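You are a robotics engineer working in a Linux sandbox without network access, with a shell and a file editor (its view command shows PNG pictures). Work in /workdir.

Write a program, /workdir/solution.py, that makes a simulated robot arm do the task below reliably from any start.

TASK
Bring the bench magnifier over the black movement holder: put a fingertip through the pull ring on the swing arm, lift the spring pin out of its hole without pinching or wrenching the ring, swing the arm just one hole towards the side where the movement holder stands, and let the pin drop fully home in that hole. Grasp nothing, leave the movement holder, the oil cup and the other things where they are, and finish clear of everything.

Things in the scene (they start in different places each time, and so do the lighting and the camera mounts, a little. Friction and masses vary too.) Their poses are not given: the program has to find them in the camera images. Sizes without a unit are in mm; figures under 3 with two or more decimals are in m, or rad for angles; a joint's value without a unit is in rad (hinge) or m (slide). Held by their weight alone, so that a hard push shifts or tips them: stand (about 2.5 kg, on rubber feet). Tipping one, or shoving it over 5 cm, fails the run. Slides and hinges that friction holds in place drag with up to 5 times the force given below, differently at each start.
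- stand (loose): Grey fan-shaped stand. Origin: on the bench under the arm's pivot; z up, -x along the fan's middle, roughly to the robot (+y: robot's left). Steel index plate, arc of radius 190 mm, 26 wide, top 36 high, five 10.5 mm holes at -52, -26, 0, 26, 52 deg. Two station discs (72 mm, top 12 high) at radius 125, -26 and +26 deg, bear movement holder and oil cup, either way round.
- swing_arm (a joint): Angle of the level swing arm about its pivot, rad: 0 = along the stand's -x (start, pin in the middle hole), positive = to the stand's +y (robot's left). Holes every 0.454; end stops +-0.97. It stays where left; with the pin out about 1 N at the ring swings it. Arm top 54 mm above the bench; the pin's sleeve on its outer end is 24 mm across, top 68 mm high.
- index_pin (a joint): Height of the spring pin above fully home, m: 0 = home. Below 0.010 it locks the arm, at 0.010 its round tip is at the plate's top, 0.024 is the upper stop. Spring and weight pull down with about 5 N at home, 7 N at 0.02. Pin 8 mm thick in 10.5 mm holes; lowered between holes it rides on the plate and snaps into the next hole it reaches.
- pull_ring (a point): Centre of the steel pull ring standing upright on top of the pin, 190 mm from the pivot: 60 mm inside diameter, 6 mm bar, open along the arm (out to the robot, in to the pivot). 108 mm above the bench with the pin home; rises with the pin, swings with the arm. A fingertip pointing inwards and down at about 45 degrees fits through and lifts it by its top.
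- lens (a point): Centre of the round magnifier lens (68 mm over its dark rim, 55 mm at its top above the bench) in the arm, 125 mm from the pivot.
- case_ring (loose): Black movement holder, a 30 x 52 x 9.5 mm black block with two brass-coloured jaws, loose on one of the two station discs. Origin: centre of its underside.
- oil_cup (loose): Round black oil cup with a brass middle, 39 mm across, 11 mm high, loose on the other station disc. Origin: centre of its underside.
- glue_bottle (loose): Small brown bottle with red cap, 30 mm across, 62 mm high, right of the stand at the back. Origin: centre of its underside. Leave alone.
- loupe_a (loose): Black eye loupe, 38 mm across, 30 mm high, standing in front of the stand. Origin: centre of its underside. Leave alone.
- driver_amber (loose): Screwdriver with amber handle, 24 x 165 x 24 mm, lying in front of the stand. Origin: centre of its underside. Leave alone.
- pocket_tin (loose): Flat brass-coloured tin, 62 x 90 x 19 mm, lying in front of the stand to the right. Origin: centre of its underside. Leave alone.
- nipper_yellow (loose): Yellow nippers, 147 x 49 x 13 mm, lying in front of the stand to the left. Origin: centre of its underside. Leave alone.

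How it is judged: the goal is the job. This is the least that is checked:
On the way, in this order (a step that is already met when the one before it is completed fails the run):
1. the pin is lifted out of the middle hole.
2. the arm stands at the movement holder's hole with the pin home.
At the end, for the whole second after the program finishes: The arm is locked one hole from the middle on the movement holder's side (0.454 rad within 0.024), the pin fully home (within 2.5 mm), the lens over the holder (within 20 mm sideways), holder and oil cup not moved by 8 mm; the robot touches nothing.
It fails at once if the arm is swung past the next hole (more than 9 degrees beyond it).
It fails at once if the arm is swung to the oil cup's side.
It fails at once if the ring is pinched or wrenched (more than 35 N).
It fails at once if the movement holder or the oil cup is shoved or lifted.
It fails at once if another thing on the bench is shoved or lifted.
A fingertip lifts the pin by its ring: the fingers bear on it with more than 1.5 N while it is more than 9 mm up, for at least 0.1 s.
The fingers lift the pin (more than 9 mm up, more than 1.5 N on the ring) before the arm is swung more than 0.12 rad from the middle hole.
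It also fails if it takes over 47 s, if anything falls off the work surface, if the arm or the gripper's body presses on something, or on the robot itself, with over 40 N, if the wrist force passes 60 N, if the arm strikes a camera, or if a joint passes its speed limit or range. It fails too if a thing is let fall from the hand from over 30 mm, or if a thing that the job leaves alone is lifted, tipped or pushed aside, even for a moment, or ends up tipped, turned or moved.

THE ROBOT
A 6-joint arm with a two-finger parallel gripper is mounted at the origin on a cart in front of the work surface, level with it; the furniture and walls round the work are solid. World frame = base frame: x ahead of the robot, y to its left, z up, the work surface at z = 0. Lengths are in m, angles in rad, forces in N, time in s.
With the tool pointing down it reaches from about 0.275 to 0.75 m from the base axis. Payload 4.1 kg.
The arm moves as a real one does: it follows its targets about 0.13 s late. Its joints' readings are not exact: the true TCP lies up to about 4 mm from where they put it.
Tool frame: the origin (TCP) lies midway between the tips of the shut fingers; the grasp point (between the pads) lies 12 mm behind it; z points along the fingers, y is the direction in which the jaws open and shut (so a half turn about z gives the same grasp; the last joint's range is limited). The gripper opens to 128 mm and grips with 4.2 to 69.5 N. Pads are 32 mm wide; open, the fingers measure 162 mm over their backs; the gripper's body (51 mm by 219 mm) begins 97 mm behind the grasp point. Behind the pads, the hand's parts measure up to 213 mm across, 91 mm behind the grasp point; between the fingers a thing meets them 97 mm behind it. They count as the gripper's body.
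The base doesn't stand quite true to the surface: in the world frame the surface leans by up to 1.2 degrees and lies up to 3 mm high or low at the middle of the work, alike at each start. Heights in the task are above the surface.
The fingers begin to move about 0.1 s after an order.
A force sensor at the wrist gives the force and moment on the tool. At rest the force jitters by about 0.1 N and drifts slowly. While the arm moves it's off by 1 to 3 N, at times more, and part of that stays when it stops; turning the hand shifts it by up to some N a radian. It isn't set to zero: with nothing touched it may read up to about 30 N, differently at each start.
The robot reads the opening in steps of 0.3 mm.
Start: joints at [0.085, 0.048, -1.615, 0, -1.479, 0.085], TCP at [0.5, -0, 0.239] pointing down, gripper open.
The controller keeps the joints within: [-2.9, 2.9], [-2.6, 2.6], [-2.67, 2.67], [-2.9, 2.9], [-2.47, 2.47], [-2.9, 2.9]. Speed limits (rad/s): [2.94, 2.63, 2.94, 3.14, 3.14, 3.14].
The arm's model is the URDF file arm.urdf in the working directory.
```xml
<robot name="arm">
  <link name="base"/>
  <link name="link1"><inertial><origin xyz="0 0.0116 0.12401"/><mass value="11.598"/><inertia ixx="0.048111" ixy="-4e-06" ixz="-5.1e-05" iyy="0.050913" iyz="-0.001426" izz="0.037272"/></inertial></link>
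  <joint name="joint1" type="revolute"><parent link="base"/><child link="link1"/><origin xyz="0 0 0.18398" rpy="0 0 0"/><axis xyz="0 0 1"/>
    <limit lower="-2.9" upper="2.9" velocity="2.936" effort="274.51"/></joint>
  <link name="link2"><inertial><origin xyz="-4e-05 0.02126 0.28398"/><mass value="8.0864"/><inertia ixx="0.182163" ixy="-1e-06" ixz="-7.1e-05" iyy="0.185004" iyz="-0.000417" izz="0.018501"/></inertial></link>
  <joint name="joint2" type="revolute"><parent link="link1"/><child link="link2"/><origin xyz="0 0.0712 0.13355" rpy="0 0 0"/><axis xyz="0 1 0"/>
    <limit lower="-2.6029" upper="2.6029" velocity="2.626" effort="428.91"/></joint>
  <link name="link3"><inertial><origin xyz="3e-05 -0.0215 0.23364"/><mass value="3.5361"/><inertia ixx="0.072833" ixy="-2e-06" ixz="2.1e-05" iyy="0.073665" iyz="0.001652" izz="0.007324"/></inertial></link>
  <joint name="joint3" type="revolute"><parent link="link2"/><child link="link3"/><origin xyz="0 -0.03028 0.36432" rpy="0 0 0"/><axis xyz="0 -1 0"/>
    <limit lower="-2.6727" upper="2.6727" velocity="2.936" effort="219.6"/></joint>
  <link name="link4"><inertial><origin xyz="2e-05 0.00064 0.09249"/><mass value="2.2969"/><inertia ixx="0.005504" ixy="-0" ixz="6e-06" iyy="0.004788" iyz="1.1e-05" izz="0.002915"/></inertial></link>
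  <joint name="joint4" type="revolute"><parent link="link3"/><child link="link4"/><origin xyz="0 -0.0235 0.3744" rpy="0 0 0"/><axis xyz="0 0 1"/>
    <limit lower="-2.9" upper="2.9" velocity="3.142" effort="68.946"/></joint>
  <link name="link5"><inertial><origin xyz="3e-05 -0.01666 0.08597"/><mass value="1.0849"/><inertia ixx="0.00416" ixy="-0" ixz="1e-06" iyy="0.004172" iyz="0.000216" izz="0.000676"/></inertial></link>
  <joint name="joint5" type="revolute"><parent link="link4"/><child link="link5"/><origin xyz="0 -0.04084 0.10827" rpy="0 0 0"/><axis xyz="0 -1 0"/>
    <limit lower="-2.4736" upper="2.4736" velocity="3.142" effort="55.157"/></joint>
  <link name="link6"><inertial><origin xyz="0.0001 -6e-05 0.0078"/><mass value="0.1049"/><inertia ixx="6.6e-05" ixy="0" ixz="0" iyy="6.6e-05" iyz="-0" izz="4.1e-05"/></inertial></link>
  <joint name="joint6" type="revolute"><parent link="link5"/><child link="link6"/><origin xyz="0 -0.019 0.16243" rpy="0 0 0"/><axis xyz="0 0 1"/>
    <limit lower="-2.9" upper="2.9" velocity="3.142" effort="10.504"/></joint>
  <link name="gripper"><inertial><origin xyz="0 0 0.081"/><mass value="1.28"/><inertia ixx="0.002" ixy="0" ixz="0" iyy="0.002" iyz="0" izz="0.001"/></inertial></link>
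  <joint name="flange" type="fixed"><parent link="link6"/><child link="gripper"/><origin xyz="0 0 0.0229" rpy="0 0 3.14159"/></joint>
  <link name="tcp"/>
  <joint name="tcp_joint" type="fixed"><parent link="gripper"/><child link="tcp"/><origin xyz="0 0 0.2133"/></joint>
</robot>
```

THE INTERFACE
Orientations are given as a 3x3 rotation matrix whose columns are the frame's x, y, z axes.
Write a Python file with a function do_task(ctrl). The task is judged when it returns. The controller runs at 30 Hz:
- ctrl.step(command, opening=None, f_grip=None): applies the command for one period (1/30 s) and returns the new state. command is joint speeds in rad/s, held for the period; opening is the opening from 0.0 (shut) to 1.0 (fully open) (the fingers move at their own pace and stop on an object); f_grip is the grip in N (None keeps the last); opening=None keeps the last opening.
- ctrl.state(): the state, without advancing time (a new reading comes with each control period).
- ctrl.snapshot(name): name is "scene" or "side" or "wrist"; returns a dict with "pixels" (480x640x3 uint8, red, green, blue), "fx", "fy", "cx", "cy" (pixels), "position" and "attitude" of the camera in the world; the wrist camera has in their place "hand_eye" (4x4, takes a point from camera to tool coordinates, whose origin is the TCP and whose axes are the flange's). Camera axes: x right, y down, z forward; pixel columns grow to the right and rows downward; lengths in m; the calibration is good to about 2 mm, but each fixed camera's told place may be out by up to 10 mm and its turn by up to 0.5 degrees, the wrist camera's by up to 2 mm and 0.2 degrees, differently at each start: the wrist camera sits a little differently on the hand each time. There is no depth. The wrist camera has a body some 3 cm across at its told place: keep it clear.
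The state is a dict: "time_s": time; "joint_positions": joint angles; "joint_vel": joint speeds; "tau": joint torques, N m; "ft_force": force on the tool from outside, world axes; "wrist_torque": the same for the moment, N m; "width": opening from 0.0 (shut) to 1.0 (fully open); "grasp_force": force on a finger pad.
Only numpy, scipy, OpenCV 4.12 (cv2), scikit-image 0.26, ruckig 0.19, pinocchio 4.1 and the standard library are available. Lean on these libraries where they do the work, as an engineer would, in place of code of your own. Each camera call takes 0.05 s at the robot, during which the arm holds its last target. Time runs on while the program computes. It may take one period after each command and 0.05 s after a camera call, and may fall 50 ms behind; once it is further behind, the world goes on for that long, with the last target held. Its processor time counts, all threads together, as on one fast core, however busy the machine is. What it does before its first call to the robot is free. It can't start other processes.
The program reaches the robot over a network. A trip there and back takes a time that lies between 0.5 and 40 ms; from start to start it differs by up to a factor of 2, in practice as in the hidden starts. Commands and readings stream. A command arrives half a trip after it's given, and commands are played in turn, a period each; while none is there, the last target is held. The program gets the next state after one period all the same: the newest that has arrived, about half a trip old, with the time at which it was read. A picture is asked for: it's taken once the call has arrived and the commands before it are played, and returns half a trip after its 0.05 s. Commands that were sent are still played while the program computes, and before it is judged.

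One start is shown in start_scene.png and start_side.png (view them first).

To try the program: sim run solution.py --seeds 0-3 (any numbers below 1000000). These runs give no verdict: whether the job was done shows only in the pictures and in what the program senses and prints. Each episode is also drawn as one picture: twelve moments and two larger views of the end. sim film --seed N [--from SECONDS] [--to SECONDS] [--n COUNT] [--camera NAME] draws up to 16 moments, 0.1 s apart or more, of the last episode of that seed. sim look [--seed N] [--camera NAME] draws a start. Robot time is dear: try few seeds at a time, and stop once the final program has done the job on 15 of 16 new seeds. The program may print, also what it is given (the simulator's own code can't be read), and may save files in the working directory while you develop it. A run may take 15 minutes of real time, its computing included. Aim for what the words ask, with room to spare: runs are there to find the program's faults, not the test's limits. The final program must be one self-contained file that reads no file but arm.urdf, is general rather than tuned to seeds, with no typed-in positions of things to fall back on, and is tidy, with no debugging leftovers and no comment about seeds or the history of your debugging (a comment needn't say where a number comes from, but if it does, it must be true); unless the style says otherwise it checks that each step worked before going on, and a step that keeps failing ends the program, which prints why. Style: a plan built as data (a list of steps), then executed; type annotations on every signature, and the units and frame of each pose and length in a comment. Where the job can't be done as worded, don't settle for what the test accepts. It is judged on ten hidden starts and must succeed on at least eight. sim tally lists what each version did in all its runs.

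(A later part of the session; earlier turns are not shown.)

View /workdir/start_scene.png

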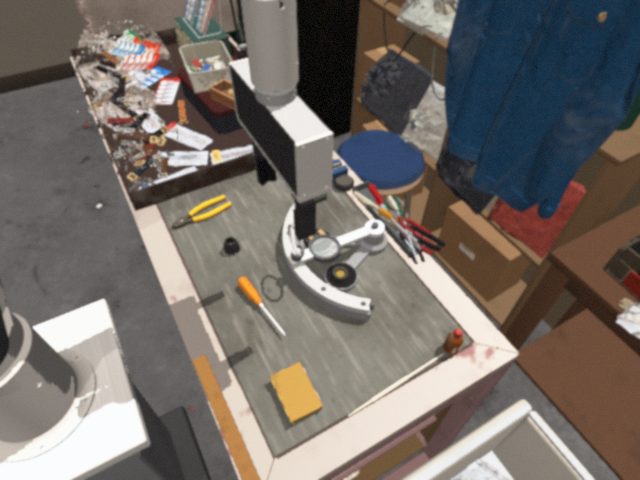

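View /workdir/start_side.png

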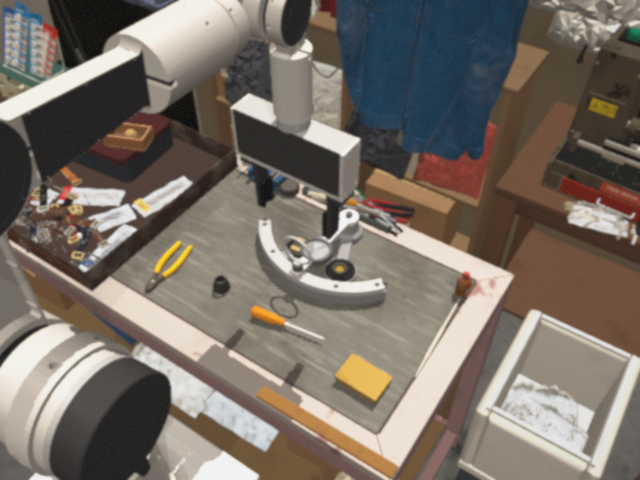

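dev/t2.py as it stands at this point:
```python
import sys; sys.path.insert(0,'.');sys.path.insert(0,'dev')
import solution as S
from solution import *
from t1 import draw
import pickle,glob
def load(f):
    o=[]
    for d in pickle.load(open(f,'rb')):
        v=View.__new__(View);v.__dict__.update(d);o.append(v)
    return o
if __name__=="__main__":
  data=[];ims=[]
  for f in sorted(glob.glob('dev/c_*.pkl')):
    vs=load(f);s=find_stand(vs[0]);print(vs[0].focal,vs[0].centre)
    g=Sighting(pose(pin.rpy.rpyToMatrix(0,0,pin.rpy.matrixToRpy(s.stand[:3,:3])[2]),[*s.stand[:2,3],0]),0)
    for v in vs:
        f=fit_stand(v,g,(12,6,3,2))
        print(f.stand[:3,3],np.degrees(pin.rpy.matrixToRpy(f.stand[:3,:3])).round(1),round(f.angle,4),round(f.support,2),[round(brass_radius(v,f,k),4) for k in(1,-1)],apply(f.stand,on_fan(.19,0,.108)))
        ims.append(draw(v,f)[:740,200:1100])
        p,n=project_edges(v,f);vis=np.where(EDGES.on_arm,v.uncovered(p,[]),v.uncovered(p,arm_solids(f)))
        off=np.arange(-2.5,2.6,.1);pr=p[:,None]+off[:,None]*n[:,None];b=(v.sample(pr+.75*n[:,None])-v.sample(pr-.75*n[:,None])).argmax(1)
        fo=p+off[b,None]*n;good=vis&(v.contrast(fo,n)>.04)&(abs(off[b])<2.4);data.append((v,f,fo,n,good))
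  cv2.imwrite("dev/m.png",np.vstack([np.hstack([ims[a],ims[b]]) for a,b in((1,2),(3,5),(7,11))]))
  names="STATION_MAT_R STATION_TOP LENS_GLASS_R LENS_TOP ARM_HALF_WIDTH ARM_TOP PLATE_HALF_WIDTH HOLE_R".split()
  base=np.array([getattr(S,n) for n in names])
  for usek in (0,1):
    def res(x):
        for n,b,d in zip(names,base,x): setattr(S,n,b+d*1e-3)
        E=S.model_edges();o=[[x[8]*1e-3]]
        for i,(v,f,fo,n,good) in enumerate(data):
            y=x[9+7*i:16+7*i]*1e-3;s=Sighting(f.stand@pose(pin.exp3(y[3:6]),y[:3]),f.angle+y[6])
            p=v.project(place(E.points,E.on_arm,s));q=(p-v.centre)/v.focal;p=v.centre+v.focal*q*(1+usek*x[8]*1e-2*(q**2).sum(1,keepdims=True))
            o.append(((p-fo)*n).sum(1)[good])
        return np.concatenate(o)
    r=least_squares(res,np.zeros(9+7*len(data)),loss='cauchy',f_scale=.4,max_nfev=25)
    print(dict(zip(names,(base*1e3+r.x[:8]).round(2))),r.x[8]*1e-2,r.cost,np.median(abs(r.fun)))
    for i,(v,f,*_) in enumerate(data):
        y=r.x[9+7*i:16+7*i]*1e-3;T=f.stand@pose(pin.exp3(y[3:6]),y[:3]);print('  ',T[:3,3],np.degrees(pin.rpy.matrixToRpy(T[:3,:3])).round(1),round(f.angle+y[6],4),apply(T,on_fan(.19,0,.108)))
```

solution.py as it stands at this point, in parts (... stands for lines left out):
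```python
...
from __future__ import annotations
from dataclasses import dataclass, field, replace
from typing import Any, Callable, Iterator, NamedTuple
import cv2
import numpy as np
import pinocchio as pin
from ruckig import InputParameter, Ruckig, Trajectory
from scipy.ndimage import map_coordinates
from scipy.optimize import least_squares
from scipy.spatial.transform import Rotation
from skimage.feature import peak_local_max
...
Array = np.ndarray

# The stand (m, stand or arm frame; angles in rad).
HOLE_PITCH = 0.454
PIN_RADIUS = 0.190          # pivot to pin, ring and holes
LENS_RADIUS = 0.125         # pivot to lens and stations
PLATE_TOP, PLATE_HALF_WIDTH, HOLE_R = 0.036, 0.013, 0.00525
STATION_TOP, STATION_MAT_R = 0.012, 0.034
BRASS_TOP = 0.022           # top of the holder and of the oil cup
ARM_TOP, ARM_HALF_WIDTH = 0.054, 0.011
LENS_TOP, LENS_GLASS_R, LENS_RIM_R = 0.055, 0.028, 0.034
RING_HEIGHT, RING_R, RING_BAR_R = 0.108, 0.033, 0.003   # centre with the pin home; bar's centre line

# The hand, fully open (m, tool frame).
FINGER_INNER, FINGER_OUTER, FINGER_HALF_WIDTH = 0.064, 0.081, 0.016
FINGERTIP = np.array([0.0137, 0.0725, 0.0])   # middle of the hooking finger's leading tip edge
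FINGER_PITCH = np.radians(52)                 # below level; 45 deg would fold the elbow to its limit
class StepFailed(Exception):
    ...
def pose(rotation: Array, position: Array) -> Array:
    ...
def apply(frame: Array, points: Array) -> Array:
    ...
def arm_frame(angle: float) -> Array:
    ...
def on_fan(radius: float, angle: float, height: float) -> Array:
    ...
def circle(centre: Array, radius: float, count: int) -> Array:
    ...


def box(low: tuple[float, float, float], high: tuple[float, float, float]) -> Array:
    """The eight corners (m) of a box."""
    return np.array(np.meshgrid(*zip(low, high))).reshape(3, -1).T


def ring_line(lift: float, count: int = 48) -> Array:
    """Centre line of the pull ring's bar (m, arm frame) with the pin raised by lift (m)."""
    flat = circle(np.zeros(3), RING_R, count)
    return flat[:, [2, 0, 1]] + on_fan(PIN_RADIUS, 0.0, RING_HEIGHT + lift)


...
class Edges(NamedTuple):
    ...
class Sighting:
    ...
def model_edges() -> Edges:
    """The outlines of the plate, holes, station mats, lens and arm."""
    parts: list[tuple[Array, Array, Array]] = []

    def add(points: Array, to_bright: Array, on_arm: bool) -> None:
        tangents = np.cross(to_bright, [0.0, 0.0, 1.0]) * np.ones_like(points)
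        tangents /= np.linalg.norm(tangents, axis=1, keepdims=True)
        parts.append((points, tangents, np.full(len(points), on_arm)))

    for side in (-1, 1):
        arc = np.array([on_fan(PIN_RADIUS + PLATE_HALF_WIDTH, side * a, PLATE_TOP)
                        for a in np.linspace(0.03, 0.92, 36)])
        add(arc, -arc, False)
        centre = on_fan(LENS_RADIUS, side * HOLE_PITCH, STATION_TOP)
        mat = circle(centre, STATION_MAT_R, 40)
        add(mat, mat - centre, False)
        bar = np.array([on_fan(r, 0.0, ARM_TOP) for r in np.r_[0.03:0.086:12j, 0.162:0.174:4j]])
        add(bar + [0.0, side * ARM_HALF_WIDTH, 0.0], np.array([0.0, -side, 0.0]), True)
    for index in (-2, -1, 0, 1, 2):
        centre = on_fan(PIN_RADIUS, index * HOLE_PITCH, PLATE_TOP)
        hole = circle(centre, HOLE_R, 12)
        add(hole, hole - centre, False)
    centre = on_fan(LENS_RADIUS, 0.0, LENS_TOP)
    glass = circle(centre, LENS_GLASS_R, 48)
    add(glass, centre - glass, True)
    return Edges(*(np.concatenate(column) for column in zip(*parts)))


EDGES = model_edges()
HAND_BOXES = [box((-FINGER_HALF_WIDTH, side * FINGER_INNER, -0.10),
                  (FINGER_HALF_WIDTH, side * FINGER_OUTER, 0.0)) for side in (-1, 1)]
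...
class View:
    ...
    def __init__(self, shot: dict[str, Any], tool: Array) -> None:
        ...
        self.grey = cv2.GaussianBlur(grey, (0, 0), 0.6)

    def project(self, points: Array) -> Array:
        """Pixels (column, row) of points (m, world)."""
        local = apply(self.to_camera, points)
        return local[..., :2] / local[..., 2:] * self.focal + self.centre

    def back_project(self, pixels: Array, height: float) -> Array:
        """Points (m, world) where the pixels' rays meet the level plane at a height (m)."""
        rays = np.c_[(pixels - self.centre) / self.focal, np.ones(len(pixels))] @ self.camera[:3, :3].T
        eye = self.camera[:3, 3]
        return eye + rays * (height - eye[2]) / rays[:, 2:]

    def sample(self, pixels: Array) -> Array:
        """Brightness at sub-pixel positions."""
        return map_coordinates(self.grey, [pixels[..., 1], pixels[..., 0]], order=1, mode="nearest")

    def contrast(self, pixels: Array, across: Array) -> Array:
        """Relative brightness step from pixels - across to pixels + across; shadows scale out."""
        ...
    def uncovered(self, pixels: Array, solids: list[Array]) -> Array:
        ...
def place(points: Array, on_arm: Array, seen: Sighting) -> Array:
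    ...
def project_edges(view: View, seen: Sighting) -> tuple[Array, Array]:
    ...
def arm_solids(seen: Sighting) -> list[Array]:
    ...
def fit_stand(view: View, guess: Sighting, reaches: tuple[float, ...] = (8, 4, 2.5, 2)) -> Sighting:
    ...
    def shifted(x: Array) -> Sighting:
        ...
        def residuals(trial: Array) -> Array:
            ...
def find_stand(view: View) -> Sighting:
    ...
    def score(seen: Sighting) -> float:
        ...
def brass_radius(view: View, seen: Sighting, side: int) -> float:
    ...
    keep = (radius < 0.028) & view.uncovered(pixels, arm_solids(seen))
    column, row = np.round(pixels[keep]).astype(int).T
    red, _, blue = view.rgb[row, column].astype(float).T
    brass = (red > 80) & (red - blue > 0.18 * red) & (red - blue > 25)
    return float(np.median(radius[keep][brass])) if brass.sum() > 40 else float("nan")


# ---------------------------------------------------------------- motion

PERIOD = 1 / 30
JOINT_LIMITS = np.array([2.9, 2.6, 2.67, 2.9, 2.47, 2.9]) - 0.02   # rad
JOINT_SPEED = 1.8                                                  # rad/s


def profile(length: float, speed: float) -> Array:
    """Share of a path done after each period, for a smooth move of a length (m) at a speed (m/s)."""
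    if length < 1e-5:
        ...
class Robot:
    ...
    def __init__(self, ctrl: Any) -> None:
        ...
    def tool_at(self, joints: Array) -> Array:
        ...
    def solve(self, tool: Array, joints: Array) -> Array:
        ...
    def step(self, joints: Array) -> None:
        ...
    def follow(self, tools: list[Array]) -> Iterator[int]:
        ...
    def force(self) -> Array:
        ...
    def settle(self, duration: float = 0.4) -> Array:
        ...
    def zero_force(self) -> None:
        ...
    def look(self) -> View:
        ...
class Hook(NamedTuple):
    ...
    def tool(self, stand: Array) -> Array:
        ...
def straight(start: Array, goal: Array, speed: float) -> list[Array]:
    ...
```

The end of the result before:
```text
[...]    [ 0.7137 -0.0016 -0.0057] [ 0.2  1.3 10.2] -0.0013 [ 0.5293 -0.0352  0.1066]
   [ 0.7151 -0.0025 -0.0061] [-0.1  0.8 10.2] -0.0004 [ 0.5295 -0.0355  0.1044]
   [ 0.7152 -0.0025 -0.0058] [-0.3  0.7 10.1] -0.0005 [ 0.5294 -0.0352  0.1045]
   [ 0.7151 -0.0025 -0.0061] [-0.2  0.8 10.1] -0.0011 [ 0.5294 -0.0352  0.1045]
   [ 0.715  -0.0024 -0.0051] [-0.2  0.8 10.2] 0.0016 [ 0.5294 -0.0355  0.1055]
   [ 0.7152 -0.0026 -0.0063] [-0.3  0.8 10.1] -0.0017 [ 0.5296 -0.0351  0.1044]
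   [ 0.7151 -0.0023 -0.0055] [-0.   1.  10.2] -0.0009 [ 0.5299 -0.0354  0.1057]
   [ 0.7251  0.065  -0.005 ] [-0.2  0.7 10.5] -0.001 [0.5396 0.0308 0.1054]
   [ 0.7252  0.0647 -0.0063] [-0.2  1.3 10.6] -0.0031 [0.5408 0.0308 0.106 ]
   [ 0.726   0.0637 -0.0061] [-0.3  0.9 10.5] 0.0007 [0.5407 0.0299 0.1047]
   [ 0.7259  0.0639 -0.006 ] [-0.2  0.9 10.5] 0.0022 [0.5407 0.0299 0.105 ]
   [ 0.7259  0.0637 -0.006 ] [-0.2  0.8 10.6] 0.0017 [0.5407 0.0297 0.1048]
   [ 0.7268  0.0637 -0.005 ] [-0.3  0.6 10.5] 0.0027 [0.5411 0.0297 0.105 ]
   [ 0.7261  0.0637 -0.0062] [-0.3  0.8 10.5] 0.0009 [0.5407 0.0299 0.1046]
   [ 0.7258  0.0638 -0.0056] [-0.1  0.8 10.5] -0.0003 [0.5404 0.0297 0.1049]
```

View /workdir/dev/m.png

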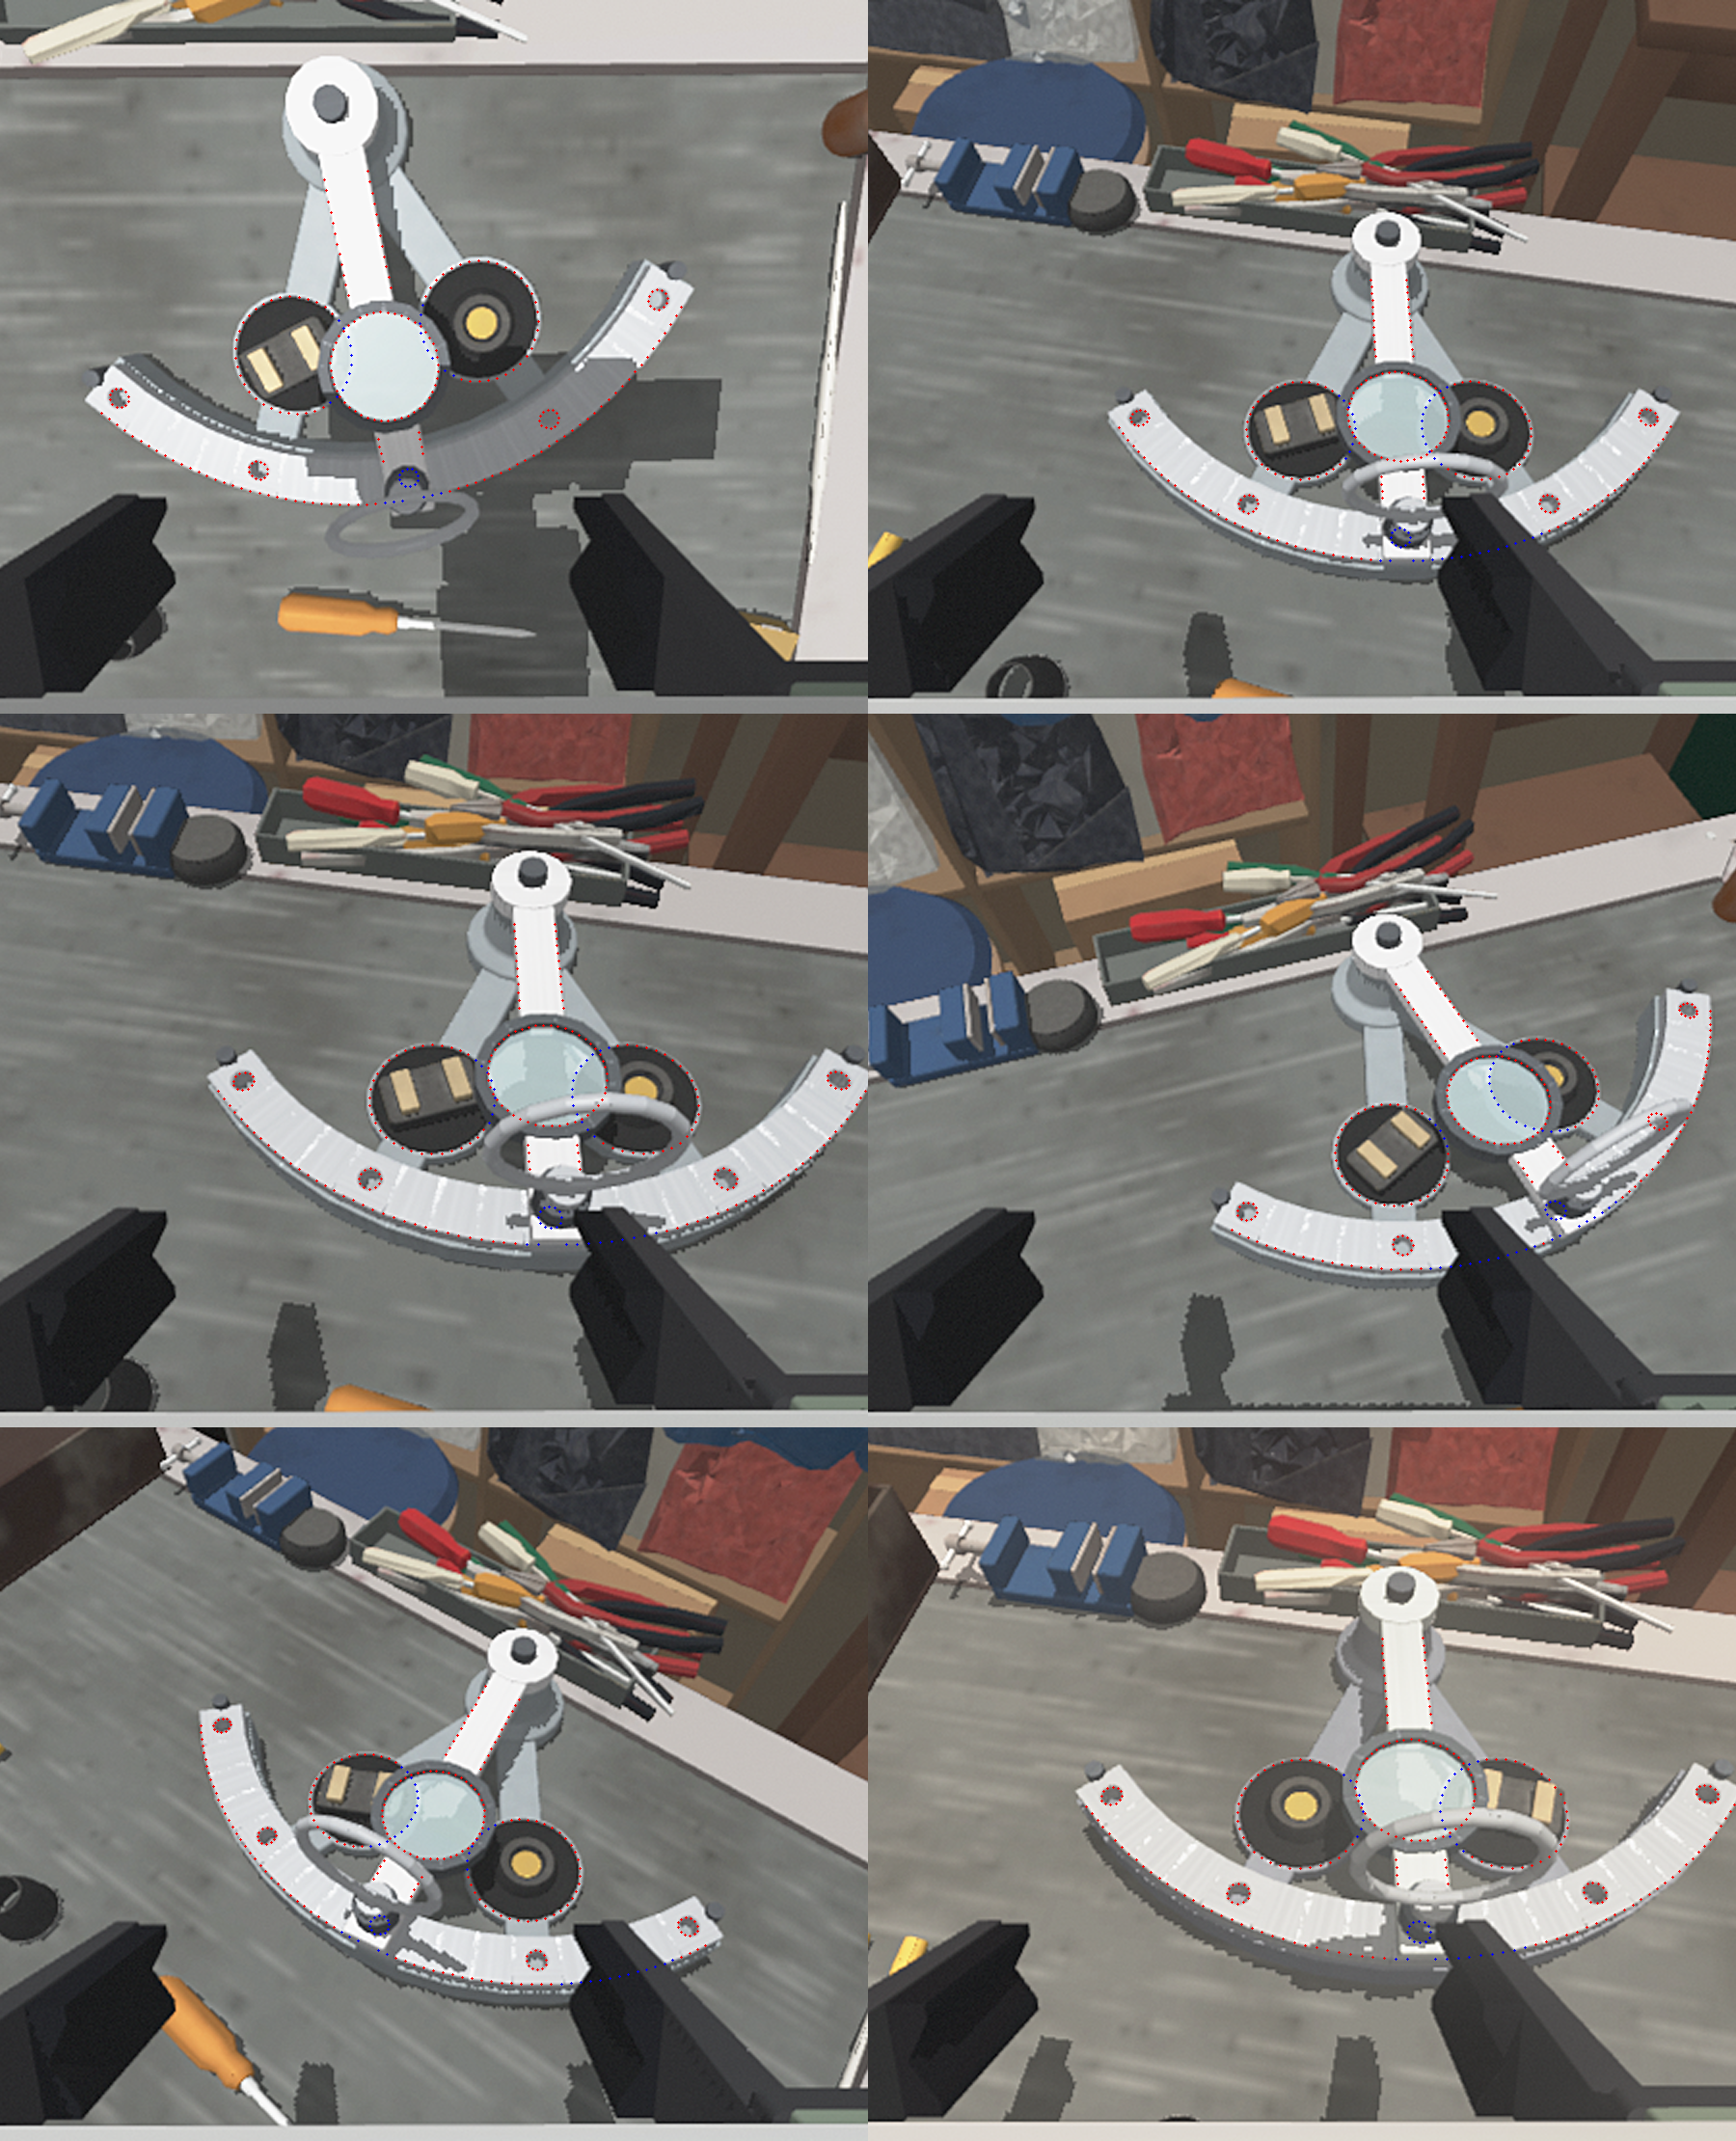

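```bash
cd /workdir; python - <<'E'
s=open('solution.py').read()
s=s.replace("STATION_TOP, STATION_MAT_R = 0.012, 0.034","STATION_TOP, STATION_MAT_R = 0.012, 0.033   # the black mat on each station disc")
s=s.replace("LENS_TOP, LENS_GLASS_R, LENS_RIM_R = 0.055, 0.028, 0.034","LENS_TOP, LENS_RIM_R = 0.055, 0.034\nGLASS_TOP, GLASS_R = 0.053, 0.0276")
s=s.replace("LENS_GLASS_R","GLASS_R").replace("""    centre = on_fan(LENS_RADIUS, 0.0, LENS_TOP)
    glass""","""    centre = on_fan(LENS_RADIUS, 0.0, GLASS_TOP)
    glass""")
a=s.index("    def back_project");b=s.index("    def sample");s=s[:a]+s[b:]
s=s.replace('''

# ---------------------------------------------------------------- motion
''','''

def pin_height(view: View, seen: Sighting) -> float:
    """Height of the pin above home (m): where both outlines of the ring's bar match best."""
    arm = seen.stand @ arm_frame(seen.angle)

    def score(lift: float) -> float:
        line = apply(arm, ring_line(lift))
        across = np.cross(np.roll(line, 1, axis=0) - np.roll(line, -1, axis=0), line - view.camera[:3, 3])
        across *= RING_BAR_R / np.linalg.norm(across, axis=1, keepdims=True)
        outline = view.project(np.vstack([line + across, line - across]))
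        normals = outline - np.tile(view.project(line), (2, 1))
        normals /= np.linalg.norm(normals, axis=1, keepdims=True)
        strength = np.sqrt(np.abs(view.contrast(outline, 0.75 * normals)))
        return float(strength[view.uncovered(outline, [])].mean())

    return float(max(np.arange(-0.006, 0.0301, 0.0005), key=score))


# ---------------------------------------------------------------- motion
''')
s=s.replace("count: int = 48","count: int = 96")
s+='''

# ---------------------------------------------------------------- the job

HOVER = Hook(0.0, -0.025, 0.070)      # outside and above the ring, the whole stand in view
MOUTH = Hook(0.0, -0.020, 0.010)      # just outside the ring
THREADED = Hook(0.0, 0.014, -0.003)   # through the ring, clear of it all round
CARRY_LIFT = 0.016                    # m; the pin frees the arm at 0.010 and stops at 0.024
CARRY_BAND = (0.012, 0.022)           # m of pin height fit for swinging
HOME_TOLERANCE = 0.004                # m of pin height as seen; on the plate it stands at 0.010
AIM_TOLERANCE = 0.006                 # rad; the pin's play in a hole
LOCK_TOLERANCE = 0.015                # rad; that play and the camera's error
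MIN_SUPPORT = 0.5
TOUCH_FORCE, BUMP_FORCE, CARRY_FORCE = 2.8, 6.0, 18.0   # N
TIME_LIMIT = 40.0                     # s; leaves time to back out


@dataclass
class Job:
    """The robot and what has been learnt so far."""
    robot: Robot
    stand: Array = field(default_factory=lambda: np.eye(4))   # stand frame in the world (m)
    hook: Hook | None = None    # commanded place of the fingertip, once it is by the ring
    angle: float = 0.0          # the arm's angle as last seen (rad)
    side: int = 0               # +1 if the holder is on the stand's +y, else -1
    touch_height: float = 0.0   # Hook.height (m) at which the finger meets the ring's top

    @property
    def goal(self) -> float:
        """Arm angle (rad) of the holder's hole."""
        return self.side * HOLE_PITCH

    def travel(self, tool: Array) -> None:
        """Move in a straight line through free space to a tool pose (m, world)."""
        robot = self.robot
        for _ in robot.follow(straight(robot.tool_at(robot.target), tool, 0.15)):
            require(np.linalg.norm(robot.force()) < 2 * BUMP_FORCE, "the hand struck something")

    def glide(self, goal: Hook, speed: float, max_force: float) -> Iterator[Hook]:
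        """Move the fingertip round the pivot at a speed (m/s), failing above max_force (N)."""
        start, change = np.array(self.hook), np.subtract(goal, self.hook)
        hooks = [Hook(*(start + s * change))
                 for s in profile(np.linalg.norm(change * [PIN_RADIUS, 1, 1]), speed)]
        relief = np.linalg.norm(self.robot.force()) + 2.0   # a move that starts loaded may back off
        for index in self.robot.follow([hook.tool(self.stand) for hook in hooks]):
            self.hook = hooks[index]
            load = np.linalg.norm(self.robot.force())
            require(load < max(max_force, relief), f"the finger met {load:.0f} N")
            yield self.hook

    def move(self, goal: Hook, speed: float, max_force: float) -> None:
        """Glide all the way to a goal."""
        for _ in self.glide(goal, speed, max_force):
            pass

    def observe(self, expected_angle: float) -> tuple[View, Sighting]:
        """Come to rest and measure the stand and its arm, expected near an angle (rad)."""
        self.robot.settle()
        view = self.robot.look()
        fits = [fit_stand(view, Sighting(self.stand, expected_angle + offset)) for offset in (0.0, -0.08, 0.08)]
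        seen = max(fits, key=lambda fit: fit.support)
        require(seen.support > MIN_SUPPORT, "the stand cannot be made out")
        self.angle = seen.angle
        return view, seen


def require(condition: bool, complaint: str) -> None:
    """Fail the current step unless the condition holds."""
    if not condition:
        raise StepFailed(complaint)


def holder_side(view: View, seen: Sighting) -> int:
    """+1 or -1: the holder's brass jaws lie far from its station's centre, the cup's brass on it."""
    left, right = (brass_radius(view, seen, side) for side in (1, -1))
    require(abs(left - right) > 0.004 and max(left, right) > 0.012, "cannot tell the holder from the oil cup")
    return 1 if left > right else -1


def survey(job: Job) -> None:
    """Find the stand and the holder's side from above."""
    job.robot.zero_force()
    view = job.robot.look()
    seen = find_stand(view)
    require(seen.support > MIN_SUPPORT, "the stand is not in view")
    job.stand, job.side = seen.stand, holder_side(view, seen)


def shift_viewpoint(job: Job) -> None:
    """Move the camera, and the hand's shadow, forward and up for another look."""
    job.travel(pose(np.eye(3), [0.04, 0.0, 0.03]) @ job.robot.tool_at(job.robot.target))


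def approach(job: Job) -> None:
    """Tilt the hand in front of the ring and measure the stand again from there."""
    job.travel(HOVER.tool(job.stand))
    _, seen = job.observe(0.0)
    require(abs(seen.angle) < 2 * LOCK_TOLERANCE, "the arm is not in the middle hole")
    job.stand = seen.stand
    job.travel(HOVER.tool(job.stand))
    job.hook = HOVER


def thread(job: Job) -> None:
    """Put the fingertip through the ring without touching it."""
    job.move(MOUTH._replace(angle=job.angle), 0.08, BUMP_FORCE)
    job.robot.zero_force()
    job.move(THREADED._replace(angle=job.angle), 0.04, BUMP_FORCE)
    require(np.linalg.norm(job.robot.settle()) < TOUCH_FORCE, "the finger is against the ring")


def lift(job: Job) -> None:
    """Rise until the ring's top is felt, then draw the pin clear of the plate."""
    job.robot.zero_force()
    resting = max(pin_height(*job.observe(job.angle)), 0.0)
    for hook in job.glide(job.hook._replace(height=THREADED.height + 0.032), 0.010, CARRY_FORCE):
        if job.robot.force()[2] < -TOUCH_FORCE:
            break
    else:
        raise StepFailed("the finger did not meet the ring")
    job.move(hook._replace(height=hook.height + CARRY_LIFT - resting - 0.002), 0.015, CARRY_FORCE)
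    hold_pin_clear(job, job.angle)


def hold_pin_clear(job: Job, expected_angle: float) -> None:
    """Check that the ring hangs on the finger, and trim the pin's height into the carrying band."""
    for _ in range(3):
        height = pin_height(*job.observe(expected_angle))
        require(job.robot.force()[2] < -TOUCH_FORCE, "the ring is not on the finger")
        if CARRY_BAND[0] <= height <= CARRY_BAND[1]:
            return
        trim = np.clip(CARRY_LIFT - height, -0.004, 0.004)
        job.move(job.hook._replace(height=job.hook.height + trim), 0.015, CARRY_FORCE)
    raise StepFailed("the pin will not stay clear of the plate")


def swing(job: Job) -> None:
    """Carry the ring round until the camera shows the pin over the holder's hole."""
    for _ in range(6):
        error = job.goal - job.angle
        if abs(error) < AIM_TOLERANCE:
            return
        aim = np.clip(job.hook.angle + error, job.goal - 0.1, job.goal + 0.1)
        job.move(job.hook._replace(angle=aim), 0.035 if abs(error) > 0.1 else 0.015, CARRY_FORCE)
        hold_pin_clear(job, job.goal)
    require(abs(job.goal - job.angle) < LOCK_TOLERANCE, "the arm does not come to the hole")


def let_down(job: Job) -> None:
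    """Lower the finger until the ring is off it, then centre it in the ring."""
    job.move(job.hook._replace(height=min(job.hook.height, THREADED.height + 0.006)), 0.015, CARRY_FORCE)
    job.move(THREADED._replace(angle=job.angle), 0.02, CARRY_FORCE)


def check_locked(job: Job) -> None:
    """The camera must show the arm at the holder's hole with the pin down."""
    view, seen = job.observe(job.goal)
    height = pin_height(view, seen)
    require(abs(seen.angle - job.goal) < LOCK_TOLERANCE, f"the arm stands at {seen.angle:.3f} rad")
    require(height < HOME_TOLERANCE, f"the pin stands {1e3 * height:.0f} mm high")


def seat(job: Job) -> None:
    """Let the spring take the pin home."""
    let_down(job)
    check_locked(job)


def back_out(job: Job) -> None:
    """Set the ring down if it is carried, and draw the fingertip out of it."""
    if job.hook is not None and job.hook.inset > MOUTH.inset:
        if job.hook.inset > THREADED.inset - 0.001:
            let_down(job)
        job.robot.zero_force()
        job.move(MOUTH._replace(angle=job.hook.angle), 0.04, CARRY_FORCE)


def withdraw(job: Job) -> None:
    """Leave the ring and rise clear of everything."""
    back_out(job)
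    if job.hook is not None:
        job.move(HOVER._replace(angle=job.hook.angle), 0.08, CARRY_FORCE)


class Step(NamedTuple):
    """One step of the plan; after a failure, recover runs and the plan resumes at retry_from."""
    action: Callable[[Job], None]
    retry_from: Callable[[Job], None]
    recover: Callable[[Job], None] | None = None
    tries: int = 3


PLAN = [
    Step(survey, retry_from=survey, recover=shift_viewpoint),
    Step(approach, retry_from=approach, recover=withdraw),
    Step(thread, retry_from=approach, recover=withdraw),
    Step(lift, retry_from=approach, recover=withdraw),
    Step(swing, retry_from=lift, recover=let_down),
    Step(seat, retry_from=lift, recover=let_down),
    Step(withdraw, retry_from=withdraw),
    Step(check_locked, retry_from=thread, tries=2),
]


def execute(plan: list[Step], job: Job) -> None:
    """Run the steps in order, retrying those whose check fails."""
    actions = [step.action for step in plan]
    failures = [0] * len(plan)
    index = 0
    while index < len(plan):
        step = plan[index]
        try:
            step.action(job)
            index += 1
        except StepFailed as failure:
            report = f"{step.action.__name__}: {failure}"
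            failures[index] += 1
            require(failures[index] < step.tries and job.robot.state["time_s"] < TIME_LIMIT, report)
            print(f"Trying again after {report}")
            if step.recover is not None:
                step.recover(job)
            index = actions.index(step.retry_from)


def do_task(ctrl: Any) -> None:
    """Bring the magnifier over the movement holder and lock it there."""
    job = Job(Robot(ctrl))
    try:
        execute(PLAN, job)
        print(f"Done: arm locked at {job.angle:+.3f} rad, over the holder on the {'left' if job.side > 0 else 'right'}.")
    except StepFailed as failure:
        print(f"Giving up, {failure}")
        try:
            withdraw(job)
        except StepFailed as blocked:
            print(f"Could not back out: {blocked}")
'''
open('solution.py','w').write(s)
E
cat > dev/t3.py <<'E'
import sys; sys.path.insert(0,'.');sys.path.insert(0,'dev')
from solution import *
from t2 import load
import glob,time
for f in sorted(glob.glob('dev/c_*.pkl')):
    vs=load(f);s=find_stand(vs[0])
    for v in vs:
        t=time.time();f=fit_stand(v,s);h=pin_height(v,f);print(f.stand[:3,3],round(f.angle,4),round(f.support,2),round(h,4),round(time.time()-t,3))
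E
python dev/t3.py
cat > dev/log_tail.py <<'E'

_do=do_task; _L=[]; _V=[]
_step=Robot.step
def _s(self,j):
    _step(self,j); _L.append((self.state['time_s'],*self.force(),*self.tool_at(np.array(self.state['joint_positions']))[:3,3],*self.target))
Robot.step=_s
_obs=Job.observe
def _o(self,a):
    v,s=_obs(self,a); _V.append((v.__dict__,s.stand,s.angle)); self._last=s
    print(f"t={self.robot.state['time_s']:.1f} hook={np.round(self.hook,4) if self.hook else None} ang={s.angle:.4f} sup={s.support:.2f} F={(self.stand@arm_frame(s.angle))[:3,:3].T@self.robot.force()} ring0={apply(s.stand,on_fan(.19,0,.108))*1e3}",end=' ' if self.hook else '\n')
    return v,s
Job.observe=_o
_ph=pin_height
def pin_height(v,s):
    h=_ph(v,s); print(f"pin={h*1e3:.1f}"); return h
def do_task(ctrl):
    import pickle,time
    np.set_printoptions(precision=1,suppress=False,formatter={'float':lambda x:f"{x:.4g}" if abs(x)<.5 else f"{x:.1f}"})
    _L.clear();_V.clear()
    _do(ctrl)
    pickle.dump((_L,_V),open(f"dev/r_{time.time_ns()}.pkl","wb"))
E
cat solution.py dev/log_tail.py > dev/logged.py; sim run dev/logged.py --seeds 0
```

```text
[ 0.714  -0.0013 -0.0043] 0.0013 0.92 -0.001 0.047
[ 0.7139 -0.0017 -0.0047] -0.0009 0.96 0.0005 0.044
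[ 0.7147 -0.0025 -0.006 ] 0.0001 0.9 0.0 0.044
[ 0.7147 -0.0025 -0.0056] -0.0 0.92 0.0005 0.042
[ 0.7148 -0.0025 -0.0058] 0.0003 0.89 0.0 0.041
[ 0.7145 -0.0023 -0.0049] 0.0022 0.9 0.0005 0.042
[ 0.7147 -0.0025 -0.006 ] -0.0007 0.9 0.0 0.041
[ 0.7149 -0.0024 -0.0052] -0.0005 0.92 -0.001 0.04
[ 0.7251  0.0648 -0.0042] -0.0022 0.97 -0.006 0.037
[ 0.7252  0.0647 -0.006 ] -0.0029 0.96 0.0015 0.039
[ 0.7257  0.0637 -0.0057] 0.002 0.91 0.001 0.039
[ 0.7256  0.0638 -0.0057] 0.0021 0.91 0.0005 0.04
[ 0.7256  0.0637 -0.0056] 0.0023 0.92 0.0005 0.038
[ 0.7263  0.0639 -0.0047] 0.0031 0.92 0.002 0.042
[ 0.7257  0.0637 -0.0059] 0.0015 0.92 0.0005 0.038
[ 0.7255  0.0636 -0.0054] 0.0 0.94 0.0 0.039
seed 0: ran (23.9 s, 0.26 s of it while the program computed)
  peaks (forces smoothed over 0.04 s; joint_speed as a share of its limit): {'wrist_N': 10.5, 'joint_speed': 0.28}
  printed:
    t=2.8 hook=None ang=-0.0011 sup=0.90 F=[-0.006536 0.05248 0.2128] ring0=[529.3 -35.3 105.1]
    t=7.5 hook=[-0.0011 0.014 -0.003] ang=-0.0004 sup=0.91 F=[0.044 -0.1989 0.08545] ring0=[529.3 -35.5 105.4] pin=-0.5
    t=11.0 hook=[-0.0011 0.014 0.0242] ang=0.0000 sup=0.90 F=[-5.0 0.5 -6.6] ring0=[529.5 -35.4 105.5] pin=14.0
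    t=14.5 hook=[0.4529 0.014 0.0242] ang=0.4615 sup=0.95 F=[-5.0 -0.6 -6.5] ring0=[529.5 -34.8 105.9] pin=13.5
    t=15.5 hook=[0.4455 0.014 0.0242] ang=0.4586 sup=0.93 F=[-7.4 0.8 -6.3] ring0=[529.5 -34.9 105.7] pin=15.0
    t=18.7 hook=[0.4586 0.014 -0.003] ang=0.4577 sup=0.95 F=[0.7 -0.0553 -0.3431] ring0=[529.3 -34.7 105.5] pin=0.0
    t=22.5 hook=[0.4577 -0.025 0.07] ang=0.4586 sup=0.93 F=[0.2058 -0.04452 0.05582] ring0=[529.5 -34.9 106.0] pin=-0.5
    Done: arm locked at +0.459 rad, over the holder on the left.
seed 0 drawn, picture: /workdir/pics/film_4_0.png
1 run
```

View /workdir/pics/film_4_0.png

```bash
cd /workdir; cat > dev/pl.py <<'E'
import sys; sys.path.insert(0,'.');sys.path.insert(0,'dev')
from solution import *
import glob,pickle
f=sorted(glob.glob('dev/r_*.pkl'))[int(sys.argv[1])];L,V=pickle.load(open(f,'rb'));L=np.array(L)
for r in L[(L[:,0]>float(sys.argv[2]))&(L[:,0]<float(sys.argv[3]))][::5]: print(f"{r[0]:.2f}",r[1:4].round(1),(r[4:7]*1e3).round(1))
ims=[]
for d,st,a in V:
    v=View.__new__(View);v.__dict__.update(d);s=Sighting(st,a);h=pin_height(v,s)
    im=cv2.resize(v.rgb[:,:,::-1],None,fx=3,fy=3,interpolation=cv2.INTER_CUBIC)
    for p in v.project(apply(st@arm_frame(a),ring_line(h))): cv2.circle(im,tuple(np.round((p+.5)*3-.5).astype(int)),1,(0,0,255),-1)
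    ims.append(im[450:1000,900:1500])
ims=(ims[1:]+[ims[0]*0]*6)[:6];cv2.imwrite('dev/m.png',np.vstack([np.hstack(ims[:3]),np.hstack(ims[3:])]))
E
python dev/pl.py -1 7.4 19
```

View /workdir/dev/m.png

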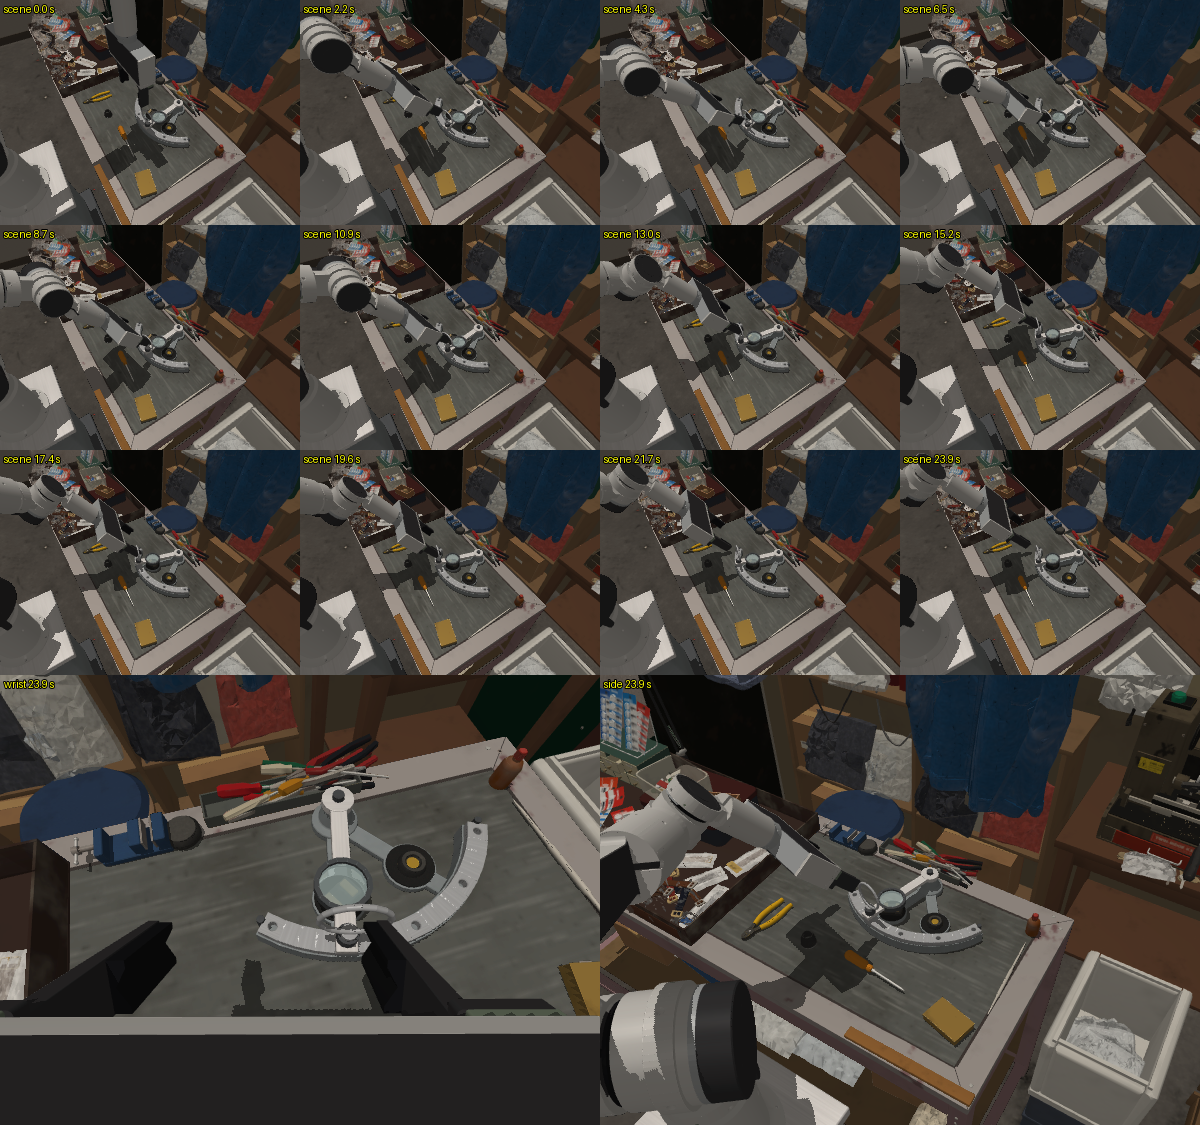

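```text
7.43 [0.1 0.  0.1] [520.2  36.5  94.3]
7.72 [0.4 0.1 0. ] [520.3  36.5  94.3]
7.88 [ 0.1 -0.3  0.1] [520.3  36.5  94.4]
8.05 [ 0.2  0.3 -0.4] [520.1  36.5  94.9]
8.22 [-0.1 -0.   0.2] [520.3  36.7  96.9]
8.38 [-0.1  0.   0.2] [520.4  36.7  98.8]
8.55 [ 0.  -0.  -0.3] [520.3  36.6 100.3]
8.72 [ 0.2 -0.2  0.2] [520.3  36.5 101.9]
8.88 [ 0.  -0.  -0.3] [520.4  36.5 103.6]
9.05 [-0.4 -0.4 -1.8] [520.1  36.5 105. ]
9.22 [-0.7 -0.5 -4.5] [519.6  36.5 106.1]
9.38 [-1.3 -0.1 -5. ] [519.7  36.5 106.9]
9.55 [-1.8 -0.1 -5.2] [519.8  36.5 107.7]
9.72 [-3.6 -0.4 -5.5] [519.9  36.5 110. ]
9.88 [-4.6 -0.4 -5.8] [520.1  36.5 112.7]
10.05 [-5.2 -0.3 -6.1] [520.2  36.6 115.2]
10.22 [-5.3 -0.5 -6.2] [520.2  36.6 117.7]
10.38 [-5.4 -0.6 -6.4] [520.3  36.6 119.9]
10.55 [-5.  -0.4 -6.5] [520.3  36.6 121.1]
10.72 [-4.8 -0.4 -6.5] [520.3  36.6 121.3]
10.88 [-5.3 -0.4 -6.2] [520.3  36.6 121.3]
11.16 [-5.5 -0.5 -6.5] [520.3  36.6 121.3]
11.32 [-5.4 -0.7 -6.8] [520.4  36.7 121.5]
11.49 [-5.8 -2.5 -7.1] [521.3  38.1 122.1]
11.66 [-5.3 -2.9 -6.1] [522.3  42.9 122.3]
11.82 [-5.9 -2.3 -6.2] [523.5  49.4 122.2]
11.99 [-6.1 -2.  -6.6] [525.2  55.5 122.1]
12.16 [-7.2 -1.6 -7. ] [527.1  61.6 122. ]
12.32 [-5.2 -1.2 -6.5] [529.   67.5 121.5]
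12.49 [-5.8 -0.7 -6.3] [531.2  73.4 121.5]
12.66 [-5.6 -1.3 -6.1] [533.6  79.2 121.4]
12.82 [-6.  -1.1 -6.6] [536.2  84.9 121.3]
12.99 [-6.1 -1.3 -6.3] [539.   90.6 121.2]
13.16 [-5.9 -0.7 -6.3] [541.9  96.2 121.2]
13.32 [-5.9 -0.9 -6.6] [545.  101.7 121.1]
13.49 [-6.5 -0.1 -6.6] [548.3 107.1 121. ]
13.66 [-5.7 -0.3 -6.5] [551.7 112.4 121. ]
13.82 [-6.6  0.2 -6.5] [555.1 117.5 120.7]
13.99 [-6.4  0.5 -5.9] [557.1 120.5 120.2]
14.16 [-5.3  0.6 -6.3] [557.6 121.  120.3]
14.32 [-5.   1.  -6.5] [557.6 121.  120.4]
14.56 [-5.2  0.7 -6.2] [557.6 121.  120.4]
14.72 [-5.5  0.7 -6.5] [557.6 121.  120.4]
14.89 [-7.2  1.8 -6.3] [557.5 121.  121. ]
15.06 [-6.7  3.1 -6.6] [557.1 120.7 121.2]
15.22 [-7.2  2.9 -6.2] [557.1 120.5 121.4]
15.39 [-7.3  2.7 -6.5] [557.  120.5 121.4]
15.62 [-7.   2.9 -6.6] [557.1 120.6 121.4]
15.79 [-6.9  2.3 -6.6] [557.  120.6 121.3]
15.96 [-6.7  1.8 -6.4] [557.1 120.7 120.6]
16.12 [-6.3  1.9 -6.4] [557.  120.6 118.3]
16.29 [-6.6  1.7 -5.8] [556.9 120.6 115.7]
16.46 [-6.8  1.7 -5.3] [556.9 120.6 113.3]
16.62 [-7.1  2.1 -5.3] [556.9 120.6 110.8]
16.79 [-7.4  1.8 -5.3] [556.9 120.6 108.3]
16.96 [-7.8  1.8 -4.6] [556.9 120.6 105.8]
17.12 [-6.4  1.1  1.4] [557.5 120.7 104.3]
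17.29 [-0.4  0.1  0.3] [558.  120.8 102.8]
17.46 [ 0.4 -0.2 -0.3] [557.1 119.3 100.6]
17.62 [ 0.4 -0.2 -0.2] [556.5 118.6  99.6]
17.79 [ 0.4 -0.2  0.2] [556.5 118.2  98.6]
17.96 [0.4 0.1 0.3] [556.7 118.5  95.9]
18.12 [0.5 0.  0. ] [557.3 119.7  93.5]
18.29 [ 0.7 -0.1 -0.1] [557.4 120.   92.8]
18.46 [ 0.4 -0.3  0. ] [557.5 120.   92.8]
18.62 [ 0.4 -0.2 -0.3] [557.5 120.   92.9]
18.85 [ 0.6 -0.3  0.1] [557.6 120.1  93.1]
```

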